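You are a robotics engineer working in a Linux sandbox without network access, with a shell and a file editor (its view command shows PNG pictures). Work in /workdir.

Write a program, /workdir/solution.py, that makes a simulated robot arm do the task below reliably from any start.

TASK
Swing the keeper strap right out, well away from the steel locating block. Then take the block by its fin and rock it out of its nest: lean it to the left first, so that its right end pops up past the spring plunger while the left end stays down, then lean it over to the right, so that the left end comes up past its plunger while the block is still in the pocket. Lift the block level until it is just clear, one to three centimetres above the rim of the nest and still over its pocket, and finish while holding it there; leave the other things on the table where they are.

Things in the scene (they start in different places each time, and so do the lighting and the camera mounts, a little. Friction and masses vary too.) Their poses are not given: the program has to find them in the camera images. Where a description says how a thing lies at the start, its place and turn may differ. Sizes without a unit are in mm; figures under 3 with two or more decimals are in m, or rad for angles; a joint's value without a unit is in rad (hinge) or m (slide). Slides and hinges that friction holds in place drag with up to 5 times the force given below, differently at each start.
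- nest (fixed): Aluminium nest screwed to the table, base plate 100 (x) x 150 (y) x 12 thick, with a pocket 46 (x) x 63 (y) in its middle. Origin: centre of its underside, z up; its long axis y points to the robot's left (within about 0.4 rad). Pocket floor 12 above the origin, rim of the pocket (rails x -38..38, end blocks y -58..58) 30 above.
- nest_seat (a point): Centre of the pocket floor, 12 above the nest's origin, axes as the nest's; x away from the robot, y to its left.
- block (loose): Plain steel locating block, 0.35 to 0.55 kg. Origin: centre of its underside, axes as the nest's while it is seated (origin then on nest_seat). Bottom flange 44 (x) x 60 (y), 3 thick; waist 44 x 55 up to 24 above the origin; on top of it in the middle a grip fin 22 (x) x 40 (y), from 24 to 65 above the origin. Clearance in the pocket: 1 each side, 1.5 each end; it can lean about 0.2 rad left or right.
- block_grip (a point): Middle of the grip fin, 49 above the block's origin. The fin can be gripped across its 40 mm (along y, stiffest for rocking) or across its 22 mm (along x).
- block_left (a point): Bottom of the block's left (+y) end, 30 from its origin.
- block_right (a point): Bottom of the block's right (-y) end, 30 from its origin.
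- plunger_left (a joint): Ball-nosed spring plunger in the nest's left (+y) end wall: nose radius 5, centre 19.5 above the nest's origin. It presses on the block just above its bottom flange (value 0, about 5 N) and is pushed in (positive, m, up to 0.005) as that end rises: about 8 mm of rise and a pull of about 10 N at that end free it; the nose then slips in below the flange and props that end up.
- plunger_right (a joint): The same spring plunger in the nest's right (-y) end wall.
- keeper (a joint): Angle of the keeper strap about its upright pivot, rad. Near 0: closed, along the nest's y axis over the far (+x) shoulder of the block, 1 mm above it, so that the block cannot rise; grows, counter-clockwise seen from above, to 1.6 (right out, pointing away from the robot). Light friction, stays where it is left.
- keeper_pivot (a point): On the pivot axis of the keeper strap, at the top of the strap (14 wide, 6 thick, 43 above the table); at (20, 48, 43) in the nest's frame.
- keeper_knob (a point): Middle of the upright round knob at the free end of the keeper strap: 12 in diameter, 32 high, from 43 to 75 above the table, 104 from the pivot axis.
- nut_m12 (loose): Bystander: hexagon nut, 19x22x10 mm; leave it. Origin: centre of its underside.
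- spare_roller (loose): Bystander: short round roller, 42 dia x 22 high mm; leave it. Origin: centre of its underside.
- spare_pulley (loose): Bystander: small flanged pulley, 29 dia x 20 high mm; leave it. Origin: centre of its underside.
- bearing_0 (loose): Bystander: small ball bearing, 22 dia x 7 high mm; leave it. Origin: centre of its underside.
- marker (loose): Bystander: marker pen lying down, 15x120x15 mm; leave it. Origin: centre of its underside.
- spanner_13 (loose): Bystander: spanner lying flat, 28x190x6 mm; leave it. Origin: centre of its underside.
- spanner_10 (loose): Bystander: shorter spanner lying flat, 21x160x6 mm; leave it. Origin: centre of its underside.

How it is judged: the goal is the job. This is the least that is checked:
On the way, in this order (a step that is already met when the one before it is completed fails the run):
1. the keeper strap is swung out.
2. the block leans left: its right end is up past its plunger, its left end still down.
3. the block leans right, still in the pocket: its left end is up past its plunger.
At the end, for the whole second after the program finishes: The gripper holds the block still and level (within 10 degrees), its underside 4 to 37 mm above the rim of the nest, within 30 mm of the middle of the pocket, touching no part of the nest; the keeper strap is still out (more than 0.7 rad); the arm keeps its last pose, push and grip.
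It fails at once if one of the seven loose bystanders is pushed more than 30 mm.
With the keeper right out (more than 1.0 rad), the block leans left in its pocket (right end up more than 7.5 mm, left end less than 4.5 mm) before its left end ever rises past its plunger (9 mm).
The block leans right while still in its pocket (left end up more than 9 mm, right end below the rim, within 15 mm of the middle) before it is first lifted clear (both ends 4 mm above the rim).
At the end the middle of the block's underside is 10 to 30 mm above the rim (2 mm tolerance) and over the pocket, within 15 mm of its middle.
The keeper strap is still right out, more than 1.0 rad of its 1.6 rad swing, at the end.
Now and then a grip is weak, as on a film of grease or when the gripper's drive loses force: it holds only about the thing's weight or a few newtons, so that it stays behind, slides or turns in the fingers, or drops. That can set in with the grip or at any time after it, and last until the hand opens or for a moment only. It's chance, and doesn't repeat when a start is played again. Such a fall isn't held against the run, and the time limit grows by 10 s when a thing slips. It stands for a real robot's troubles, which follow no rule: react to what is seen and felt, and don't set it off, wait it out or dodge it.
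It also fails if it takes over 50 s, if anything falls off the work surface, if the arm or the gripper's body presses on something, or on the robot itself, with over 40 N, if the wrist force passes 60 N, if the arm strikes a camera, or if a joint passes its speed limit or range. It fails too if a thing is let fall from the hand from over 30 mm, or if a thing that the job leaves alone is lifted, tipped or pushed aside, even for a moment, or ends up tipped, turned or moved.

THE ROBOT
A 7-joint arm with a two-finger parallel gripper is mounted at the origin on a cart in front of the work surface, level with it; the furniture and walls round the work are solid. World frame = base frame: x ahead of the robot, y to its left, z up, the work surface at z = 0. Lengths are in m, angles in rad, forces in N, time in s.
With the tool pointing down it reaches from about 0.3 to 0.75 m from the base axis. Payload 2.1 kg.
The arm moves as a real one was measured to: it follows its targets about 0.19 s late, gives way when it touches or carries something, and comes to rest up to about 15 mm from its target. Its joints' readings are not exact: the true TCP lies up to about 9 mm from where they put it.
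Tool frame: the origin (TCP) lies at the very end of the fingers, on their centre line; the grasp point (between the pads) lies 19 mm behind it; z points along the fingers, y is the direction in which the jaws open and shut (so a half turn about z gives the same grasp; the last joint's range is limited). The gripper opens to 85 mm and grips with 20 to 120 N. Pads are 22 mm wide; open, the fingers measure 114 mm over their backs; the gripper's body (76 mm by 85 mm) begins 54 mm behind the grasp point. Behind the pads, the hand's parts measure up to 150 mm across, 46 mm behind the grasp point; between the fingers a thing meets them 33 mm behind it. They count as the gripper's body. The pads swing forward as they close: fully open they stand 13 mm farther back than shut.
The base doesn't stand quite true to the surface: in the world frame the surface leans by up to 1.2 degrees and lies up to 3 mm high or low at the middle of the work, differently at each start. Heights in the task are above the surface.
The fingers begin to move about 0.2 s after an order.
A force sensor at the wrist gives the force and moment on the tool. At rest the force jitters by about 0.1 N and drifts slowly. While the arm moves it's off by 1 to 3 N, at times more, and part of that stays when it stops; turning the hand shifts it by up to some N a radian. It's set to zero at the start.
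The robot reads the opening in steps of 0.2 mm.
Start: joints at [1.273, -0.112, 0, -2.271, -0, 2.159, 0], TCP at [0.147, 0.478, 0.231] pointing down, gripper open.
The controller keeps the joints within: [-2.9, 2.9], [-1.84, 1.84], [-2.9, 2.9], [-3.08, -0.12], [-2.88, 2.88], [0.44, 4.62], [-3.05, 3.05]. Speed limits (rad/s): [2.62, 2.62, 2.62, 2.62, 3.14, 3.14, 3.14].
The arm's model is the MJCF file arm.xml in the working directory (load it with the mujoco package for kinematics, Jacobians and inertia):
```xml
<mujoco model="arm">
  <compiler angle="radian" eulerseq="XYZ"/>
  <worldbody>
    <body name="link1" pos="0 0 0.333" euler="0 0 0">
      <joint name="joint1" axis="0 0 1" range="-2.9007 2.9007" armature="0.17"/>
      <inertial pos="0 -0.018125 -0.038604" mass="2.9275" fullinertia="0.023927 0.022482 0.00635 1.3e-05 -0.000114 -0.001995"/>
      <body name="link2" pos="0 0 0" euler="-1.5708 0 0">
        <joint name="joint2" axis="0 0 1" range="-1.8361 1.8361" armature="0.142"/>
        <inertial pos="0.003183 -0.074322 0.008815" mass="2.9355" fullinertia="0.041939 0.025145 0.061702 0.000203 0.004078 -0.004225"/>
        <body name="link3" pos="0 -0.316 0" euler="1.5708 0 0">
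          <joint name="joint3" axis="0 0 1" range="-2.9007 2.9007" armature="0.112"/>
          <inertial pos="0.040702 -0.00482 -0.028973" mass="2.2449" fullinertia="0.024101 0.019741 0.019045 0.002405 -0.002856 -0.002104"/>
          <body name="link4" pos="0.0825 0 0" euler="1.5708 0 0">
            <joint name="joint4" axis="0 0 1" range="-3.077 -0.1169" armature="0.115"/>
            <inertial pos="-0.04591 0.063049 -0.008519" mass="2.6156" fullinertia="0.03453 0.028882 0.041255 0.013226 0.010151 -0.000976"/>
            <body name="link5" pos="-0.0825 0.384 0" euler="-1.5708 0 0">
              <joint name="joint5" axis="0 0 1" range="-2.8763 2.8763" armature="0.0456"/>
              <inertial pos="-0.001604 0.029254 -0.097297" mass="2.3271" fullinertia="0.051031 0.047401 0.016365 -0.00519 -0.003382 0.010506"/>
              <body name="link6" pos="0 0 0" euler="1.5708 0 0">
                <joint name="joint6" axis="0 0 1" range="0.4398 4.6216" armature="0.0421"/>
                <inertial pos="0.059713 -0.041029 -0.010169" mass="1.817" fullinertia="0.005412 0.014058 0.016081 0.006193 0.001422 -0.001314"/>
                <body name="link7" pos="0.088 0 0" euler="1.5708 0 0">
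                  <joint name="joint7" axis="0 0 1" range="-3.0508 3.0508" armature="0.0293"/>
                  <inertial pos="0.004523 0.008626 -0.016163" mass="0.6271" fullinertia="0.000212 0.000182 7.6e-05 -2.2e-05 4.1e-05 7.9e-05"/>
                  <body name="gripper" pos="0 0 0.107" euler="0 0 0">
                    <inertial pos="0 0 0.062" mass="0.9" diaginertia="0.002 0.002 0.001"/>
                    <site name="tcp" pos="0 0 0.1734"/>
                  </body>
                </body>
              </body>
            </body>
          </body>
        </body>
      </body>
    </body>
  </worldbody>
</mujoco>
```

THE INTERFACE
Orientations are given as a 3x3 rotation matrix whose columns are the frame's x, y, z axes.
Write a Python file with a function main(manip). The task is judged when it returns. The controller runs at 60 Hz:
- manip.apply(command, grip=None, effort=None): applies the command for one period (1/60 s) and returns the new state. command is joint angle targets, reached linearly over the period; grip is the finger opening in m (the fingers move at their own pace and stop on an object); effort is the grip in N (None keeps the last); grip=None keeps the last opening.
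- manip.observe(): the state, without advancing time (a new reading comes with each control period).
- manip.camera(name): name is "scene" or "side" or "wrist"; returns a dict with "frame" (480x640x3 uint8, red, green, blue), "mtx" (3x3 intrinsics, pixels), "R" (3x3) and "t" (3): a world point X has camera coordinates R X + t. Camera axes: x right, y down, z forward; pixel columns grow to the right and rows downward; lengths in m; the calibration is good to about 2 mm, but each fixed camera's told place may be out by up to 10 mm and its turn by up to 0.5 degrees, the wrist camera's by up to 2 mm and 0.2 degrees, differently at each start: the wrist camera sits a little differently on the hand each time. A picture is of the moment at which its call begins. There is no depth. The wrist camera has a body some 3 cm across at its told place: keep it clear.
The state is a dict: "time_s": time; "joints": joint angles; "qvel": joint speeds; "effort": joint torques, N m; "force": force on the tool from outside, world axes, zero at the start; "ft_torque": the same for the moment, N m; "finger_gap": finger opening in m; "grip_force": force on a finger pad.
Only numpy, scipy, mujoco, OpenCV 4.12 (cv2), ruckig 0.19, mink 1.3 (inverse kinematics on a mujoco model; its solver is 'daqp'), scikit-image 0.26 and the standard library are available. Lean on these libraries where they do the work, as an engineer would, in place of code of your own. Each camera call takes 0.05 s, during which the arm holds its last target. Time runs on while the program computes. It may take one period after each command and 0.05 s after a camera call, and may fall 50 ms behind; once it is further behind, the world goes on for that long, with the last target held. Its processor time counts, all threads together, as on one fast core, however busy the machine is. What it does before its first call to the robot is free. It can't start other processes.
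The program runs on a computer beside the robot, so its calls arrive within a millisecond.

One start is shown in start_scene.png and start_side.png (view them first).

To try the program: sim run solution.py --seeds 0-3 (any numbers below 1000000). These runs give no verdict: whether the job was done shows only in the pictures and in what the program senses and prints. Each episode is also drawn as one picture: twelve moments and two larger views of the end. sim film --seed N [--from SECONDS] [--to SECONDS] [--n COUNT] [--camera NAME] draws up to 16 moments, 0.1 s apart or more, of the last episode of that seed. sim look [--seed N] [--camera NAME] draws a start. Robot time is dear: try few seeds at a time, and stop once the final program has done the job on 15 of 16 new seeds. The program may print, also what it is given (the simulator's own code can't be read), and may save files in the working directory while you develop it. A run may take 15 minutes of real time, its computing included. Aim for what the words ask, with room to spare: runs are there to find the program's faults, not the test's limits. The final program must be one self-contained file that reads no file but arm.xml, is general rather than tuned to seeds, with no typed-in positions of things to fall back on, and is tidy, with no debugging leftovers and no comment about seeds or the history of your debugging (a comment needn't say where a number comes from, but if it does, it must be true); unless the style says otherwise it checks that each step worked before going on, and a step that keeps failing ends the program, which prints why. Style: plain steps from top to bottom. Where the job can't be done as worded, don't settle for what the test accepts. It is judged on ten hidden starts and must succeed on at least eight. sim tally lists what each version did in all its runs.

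View /workdir/start_scene.png

View /workdir/start_side.png

```bash
cd /workdir; ls -la; sim --help; sim run --help; sim look --help; sim film --help; nproc
```

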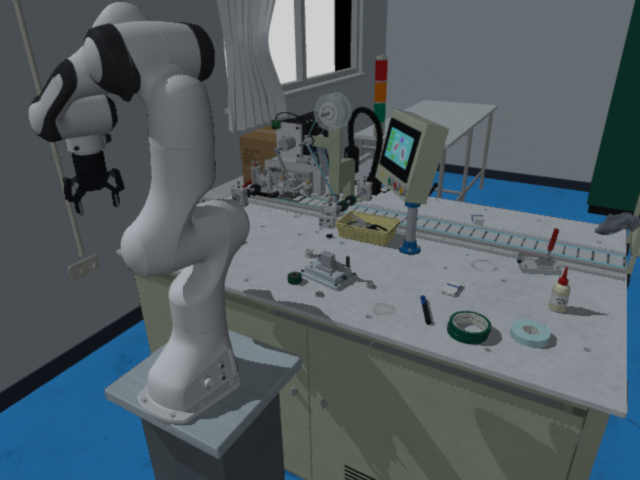

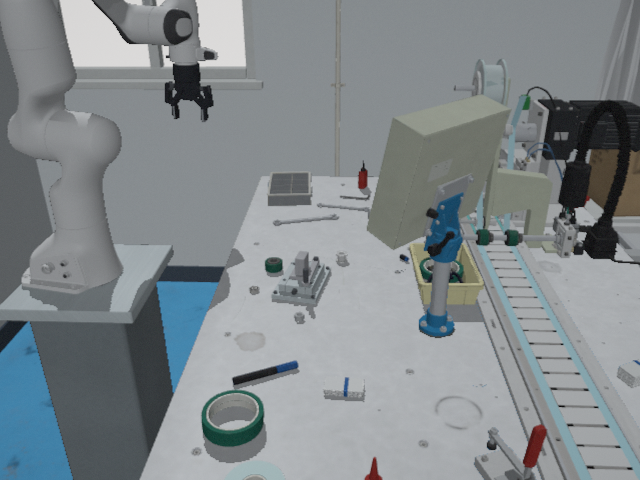

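```text
total 744
drwxr-xr-x  3 agent agent   4096 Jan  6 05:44 .
drwxr-xr-x 23 root  root    4096 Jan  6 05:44 ..
-rw-r--r--  1 agent agent   2518 Jan  1  1970 arm.xml
drwxr-xr-x  2 agent agent   4096 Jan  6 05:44 pics
-rw-r--r--  1 agent agent 340769 Jan  1  1970 start_scene.png
-rw-r--r--  1 agent agent 398381 Jan  1  1970 start_side.png
usage: sim [-h] {run,look,film,tally} ...

positional arguments:
  {run,look,film,tally}

options:
  -h, --help            show this help message and exit
usage: sim run [-h] [--seeds SEEDS] [--film] program

positional arguments:
  program

options:
  -h, --help     show this help message and exit
  --seeds SEEDS
  --film
usage: sim look [-h] [--seed SEED] [--camera CAMERA]

options:
  -h, --help       show this help message and exit
  --seed SEED
  --camera CAMERA
usage: sim film [-h] [--seed SEED] [--from START] [--to STOP] [--n N]
                [--camera CAMERA]

options:
  -h, --help       show this help message and exit
  --seed SEED
  --from START
  --to STOP
  --n N
  --camera CAMERA
4
```

```bash
cd /workdir; ls pics; for s in 0 1 2 3; do sim look --seed $s; done; sim look --seed 0 --camera wrist; ls pics; sim tally
```

```text
picture: /workdir/pics/look_1.png
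picture: /workdir/pics/look_2.png
picture: /workdir/pics/look_3.png
picture: /workdir/pics/look_4.png
picture: /workdir/pics/look_5.png
look_1.png
look_2.png
look_3.png
look_4.png
look_5.png
no runs yet
```

View /workdir/pics/look_1.png

View /workdir/pics/look_2.png

View /workdir/pics/look_3.png

View /workdir/pics/look_5.png

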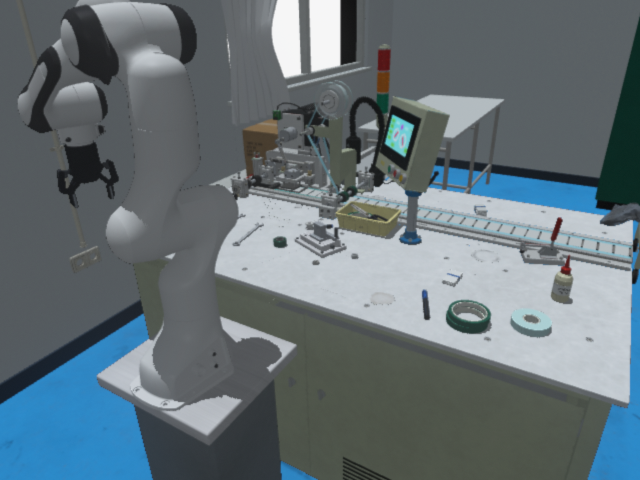

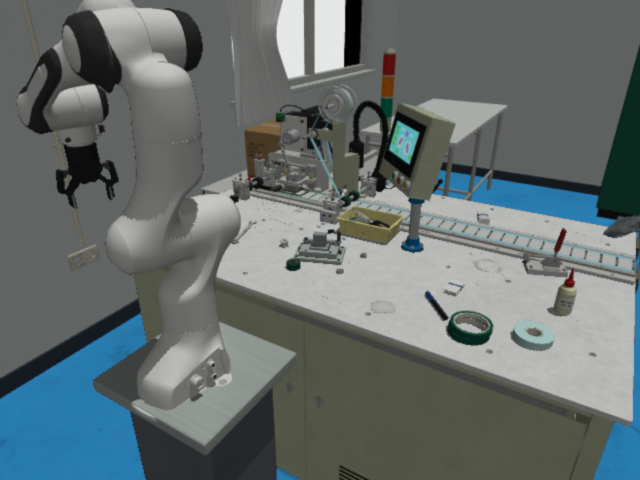

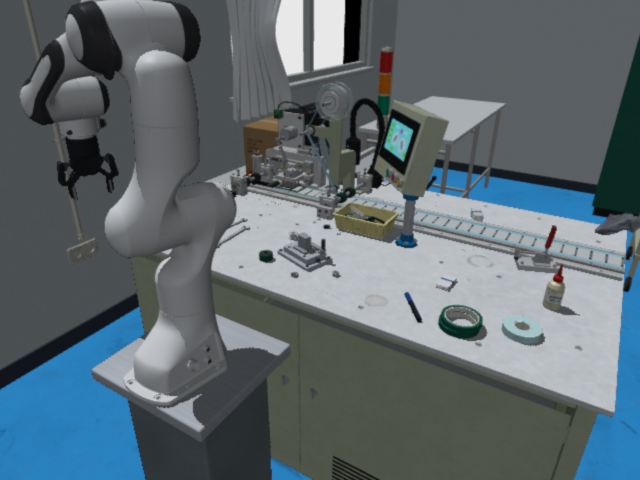

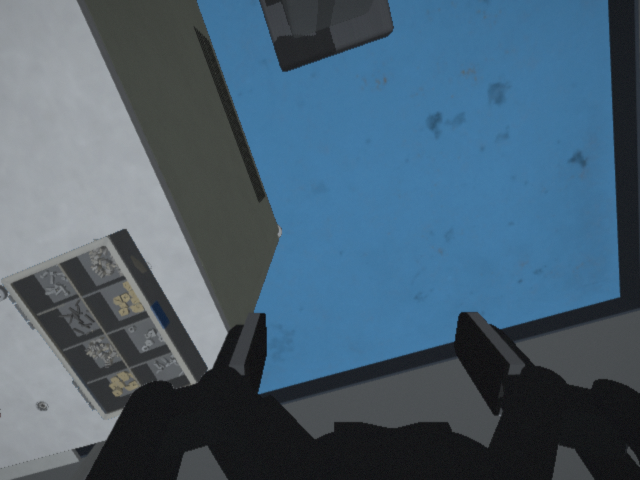

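```bash
mkdir -p /workdir/dev && cd /workdir && cat > dev/probe.py <<'E'
import numpy as np, mujoco, cv2, pickle, time
np.set_printoptions(precision=4,suppress=True,linewidth=150)
M=mujoco.MjModel.from_xml_path('arm.xml');D=mujoco.MjData(M)
def fk(q):
    D.qpos[:]=q;mujoco.mj_kinematics(M,D);mujoco.mj_comPos(M,D)
    return D.site_xpos[0].copy(),D.site_xmat[0].reshape(3,3).copy()
from scipy.spatial.transform import Rotation as Rot
def ik(p,R,q):
    q=q.copy()
    for i in range(100):
        p0,R0=fk(q);e=np.r_[p-p0,Rot.from_matrix(R@R0.T).as_rotvec()]
        J=np.zeros((6,7));mujoco.mj_jacSite(M,D,J[:3],J[3:],0)
        dq=np.linalg.pinv(J)@e;q+=dq*min(1,.2/(abs(dq).max()+1e-9))
    return q
def main(m):
    s=m.observe();q=np.array(s['joints']);print(s);p,R=fk(q);print(p,R)
    out=[]
    def snap(n):
        s=m.observe();c=m.camera(n);c['s']=s;c['name']=n;out.append(c);p,R=fk(s['joints'])
        print(n,'C',-c['R'].T@c['t'],'tcp',p,'F',s['force'])
        if n=='wrist':print('cam in tool',R.T@(-c['R'].T@c['t']-p),(R.T@c['R'].T).ravel())
        return c
    for n in ['scene','side','wrist']:print(snap(n)['mtx'])
    def go(p,R,T):
        nonlocal q
        q1=ik(np.array(p),R,q);n=int(T*60)
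        for i in range(n):
            u=(i+1)/n;m.apply(q+(q1-q)*(10*u**3-15*u**4+6*u**5))
        q=q1
        for i in range(40):s=m.apply(q)
        print('target',p,q,'err',s['joints']-q)
    R0=np.diag([1.,-1,-1])
    go([.42,0.03,.25],R0,2.5);snap('wrist');snap('side');snap('scene')
    go([.46,0.03,.16],R0,1.2);snap('wrist')
    pickle.dump(out,open('dev/probe_%d.pkl'%(time.time()*10%100000),'wb'))
E
sim run dev/probe.py --seeds 0; ls dev
```

```text
seed 0: ran (6.68 s)
  peaks (forces smoothed over 0.04 s; joint_speed as a share of its limit): {'wrist_N': 0.98, 'joint_speed': 0.19}
  printed:
    {'time_s': 0.0, 'joints': array([ 1.273 , -0.1126, -0.0001, -2.2706, -0.    ,  2.1592,  0.    ]), 'qvel': array([-0.0014, -0.0009, -0.0014, -0.0003,  0.0008,  0.0019,  0.0003]), 'effort': array([ -0.0923, -26.8452,  -0.1997,  22.6108,   0.6578,   2.3186,  -0.0334]), 'force': array([0., 0., 0.]), 'ft_torque': array([-0.0038, -0.0024, -0.0057]), 'grip_force': 0.0, 'finger_gap': 0.08534}
    [0.1468 0.4782 0.2319] [[ 0.2935  0.956   0.0004]
     [ 0.956  -0.2935  0.0012]
     [ 0.0013 -0.     -1.    ]]
    scene C [-0.5772 -0.677   0.6921] tcp [0.1468 0.4782 0.2319] F [0. 0. 0.]
    [[477.7742   0.     314.2866]
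     [  0.     477.7742 239.7445]
     [  0.       0.       1.    ]]
    side C [ 0.5955 -1.143   0.6578] tcp [0.1468 0.4782 0.2319] F [-0.0108 -0.0275  0.0086]
    [[572.4203   0.     315.1746]
     [  0.     572.4203 235.7491]
     [  0.       0.       1.    ]]
    wrist C [0.139  0.3936 0.3744] tcp [0.1468 0.4782 0.2319] F [-0.0179 -0.0714  0.0414]
    cam in tool [-0.083   0.0173 -0.1426] [-0.      0.946   0.324  -1.     -0.0005  0.0015  0.0016 -0.324   0.946 ]
    [[331.2006   0.     317.5089]
     [  0.     331.2006 244.3388]
     [  0.       0.       1.    ]]
    target [0.42, 0.03, 0.25] [ 0.6118 -0.4287 -0.5075 -2.4796 -0.2345  2.0876  0.2611] err [ 0.0025  0.0269 -0.0029  0.0157  0.0262  0.0122 -0.0277]
    wrist C [0.3439 0.014  0.3906] tcp [0.4266 0.0341 0.2481] F [ 1.1226 -1.0165 -0.137 ]
    cam in tool [-0.083   0.0173 -0.1426] [-0.      0.946   0.324  -1.     -0.0005  0.0015  0.0016 -0.324   0.946 ]
    side C [ 0.5955 -1.143   0.6578] tcp [0.4266 0.0341 0.2481] F [ 1.0857 -1.1008 -0.0142]
    scene C [-0.5772 -0.677   0.6921] tcp [0.4266 0.0341 0.2481] F [ 1.1443 -1.0118 -0.1206]
    target [0.46, 0.03, 0.16] [ 0.6775 -0.1428 -0.6139 -2.4808 -0.1167  2.3604  0.1515] err [-0.0128 -0.0118  0.012  -0.0101 -0.0338 -0.0108  0.0287]
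    wrist C [0.3724 0.0115 0.3033] tcp [0.4545 0.0256 0.1598] F [ 0.8767 -1.1306  0.0235]
    cam in tool [-0.083   0.0173 -0.1426] [-0.      0.9461  0.324  -1.     -0.0005  0.0015  0.0016 -0.324   0.946 ]
seed 0 drawn, picture: /workdir/pics/film_1_0.png
1 run
probe.py
probe_43733.pkl
```

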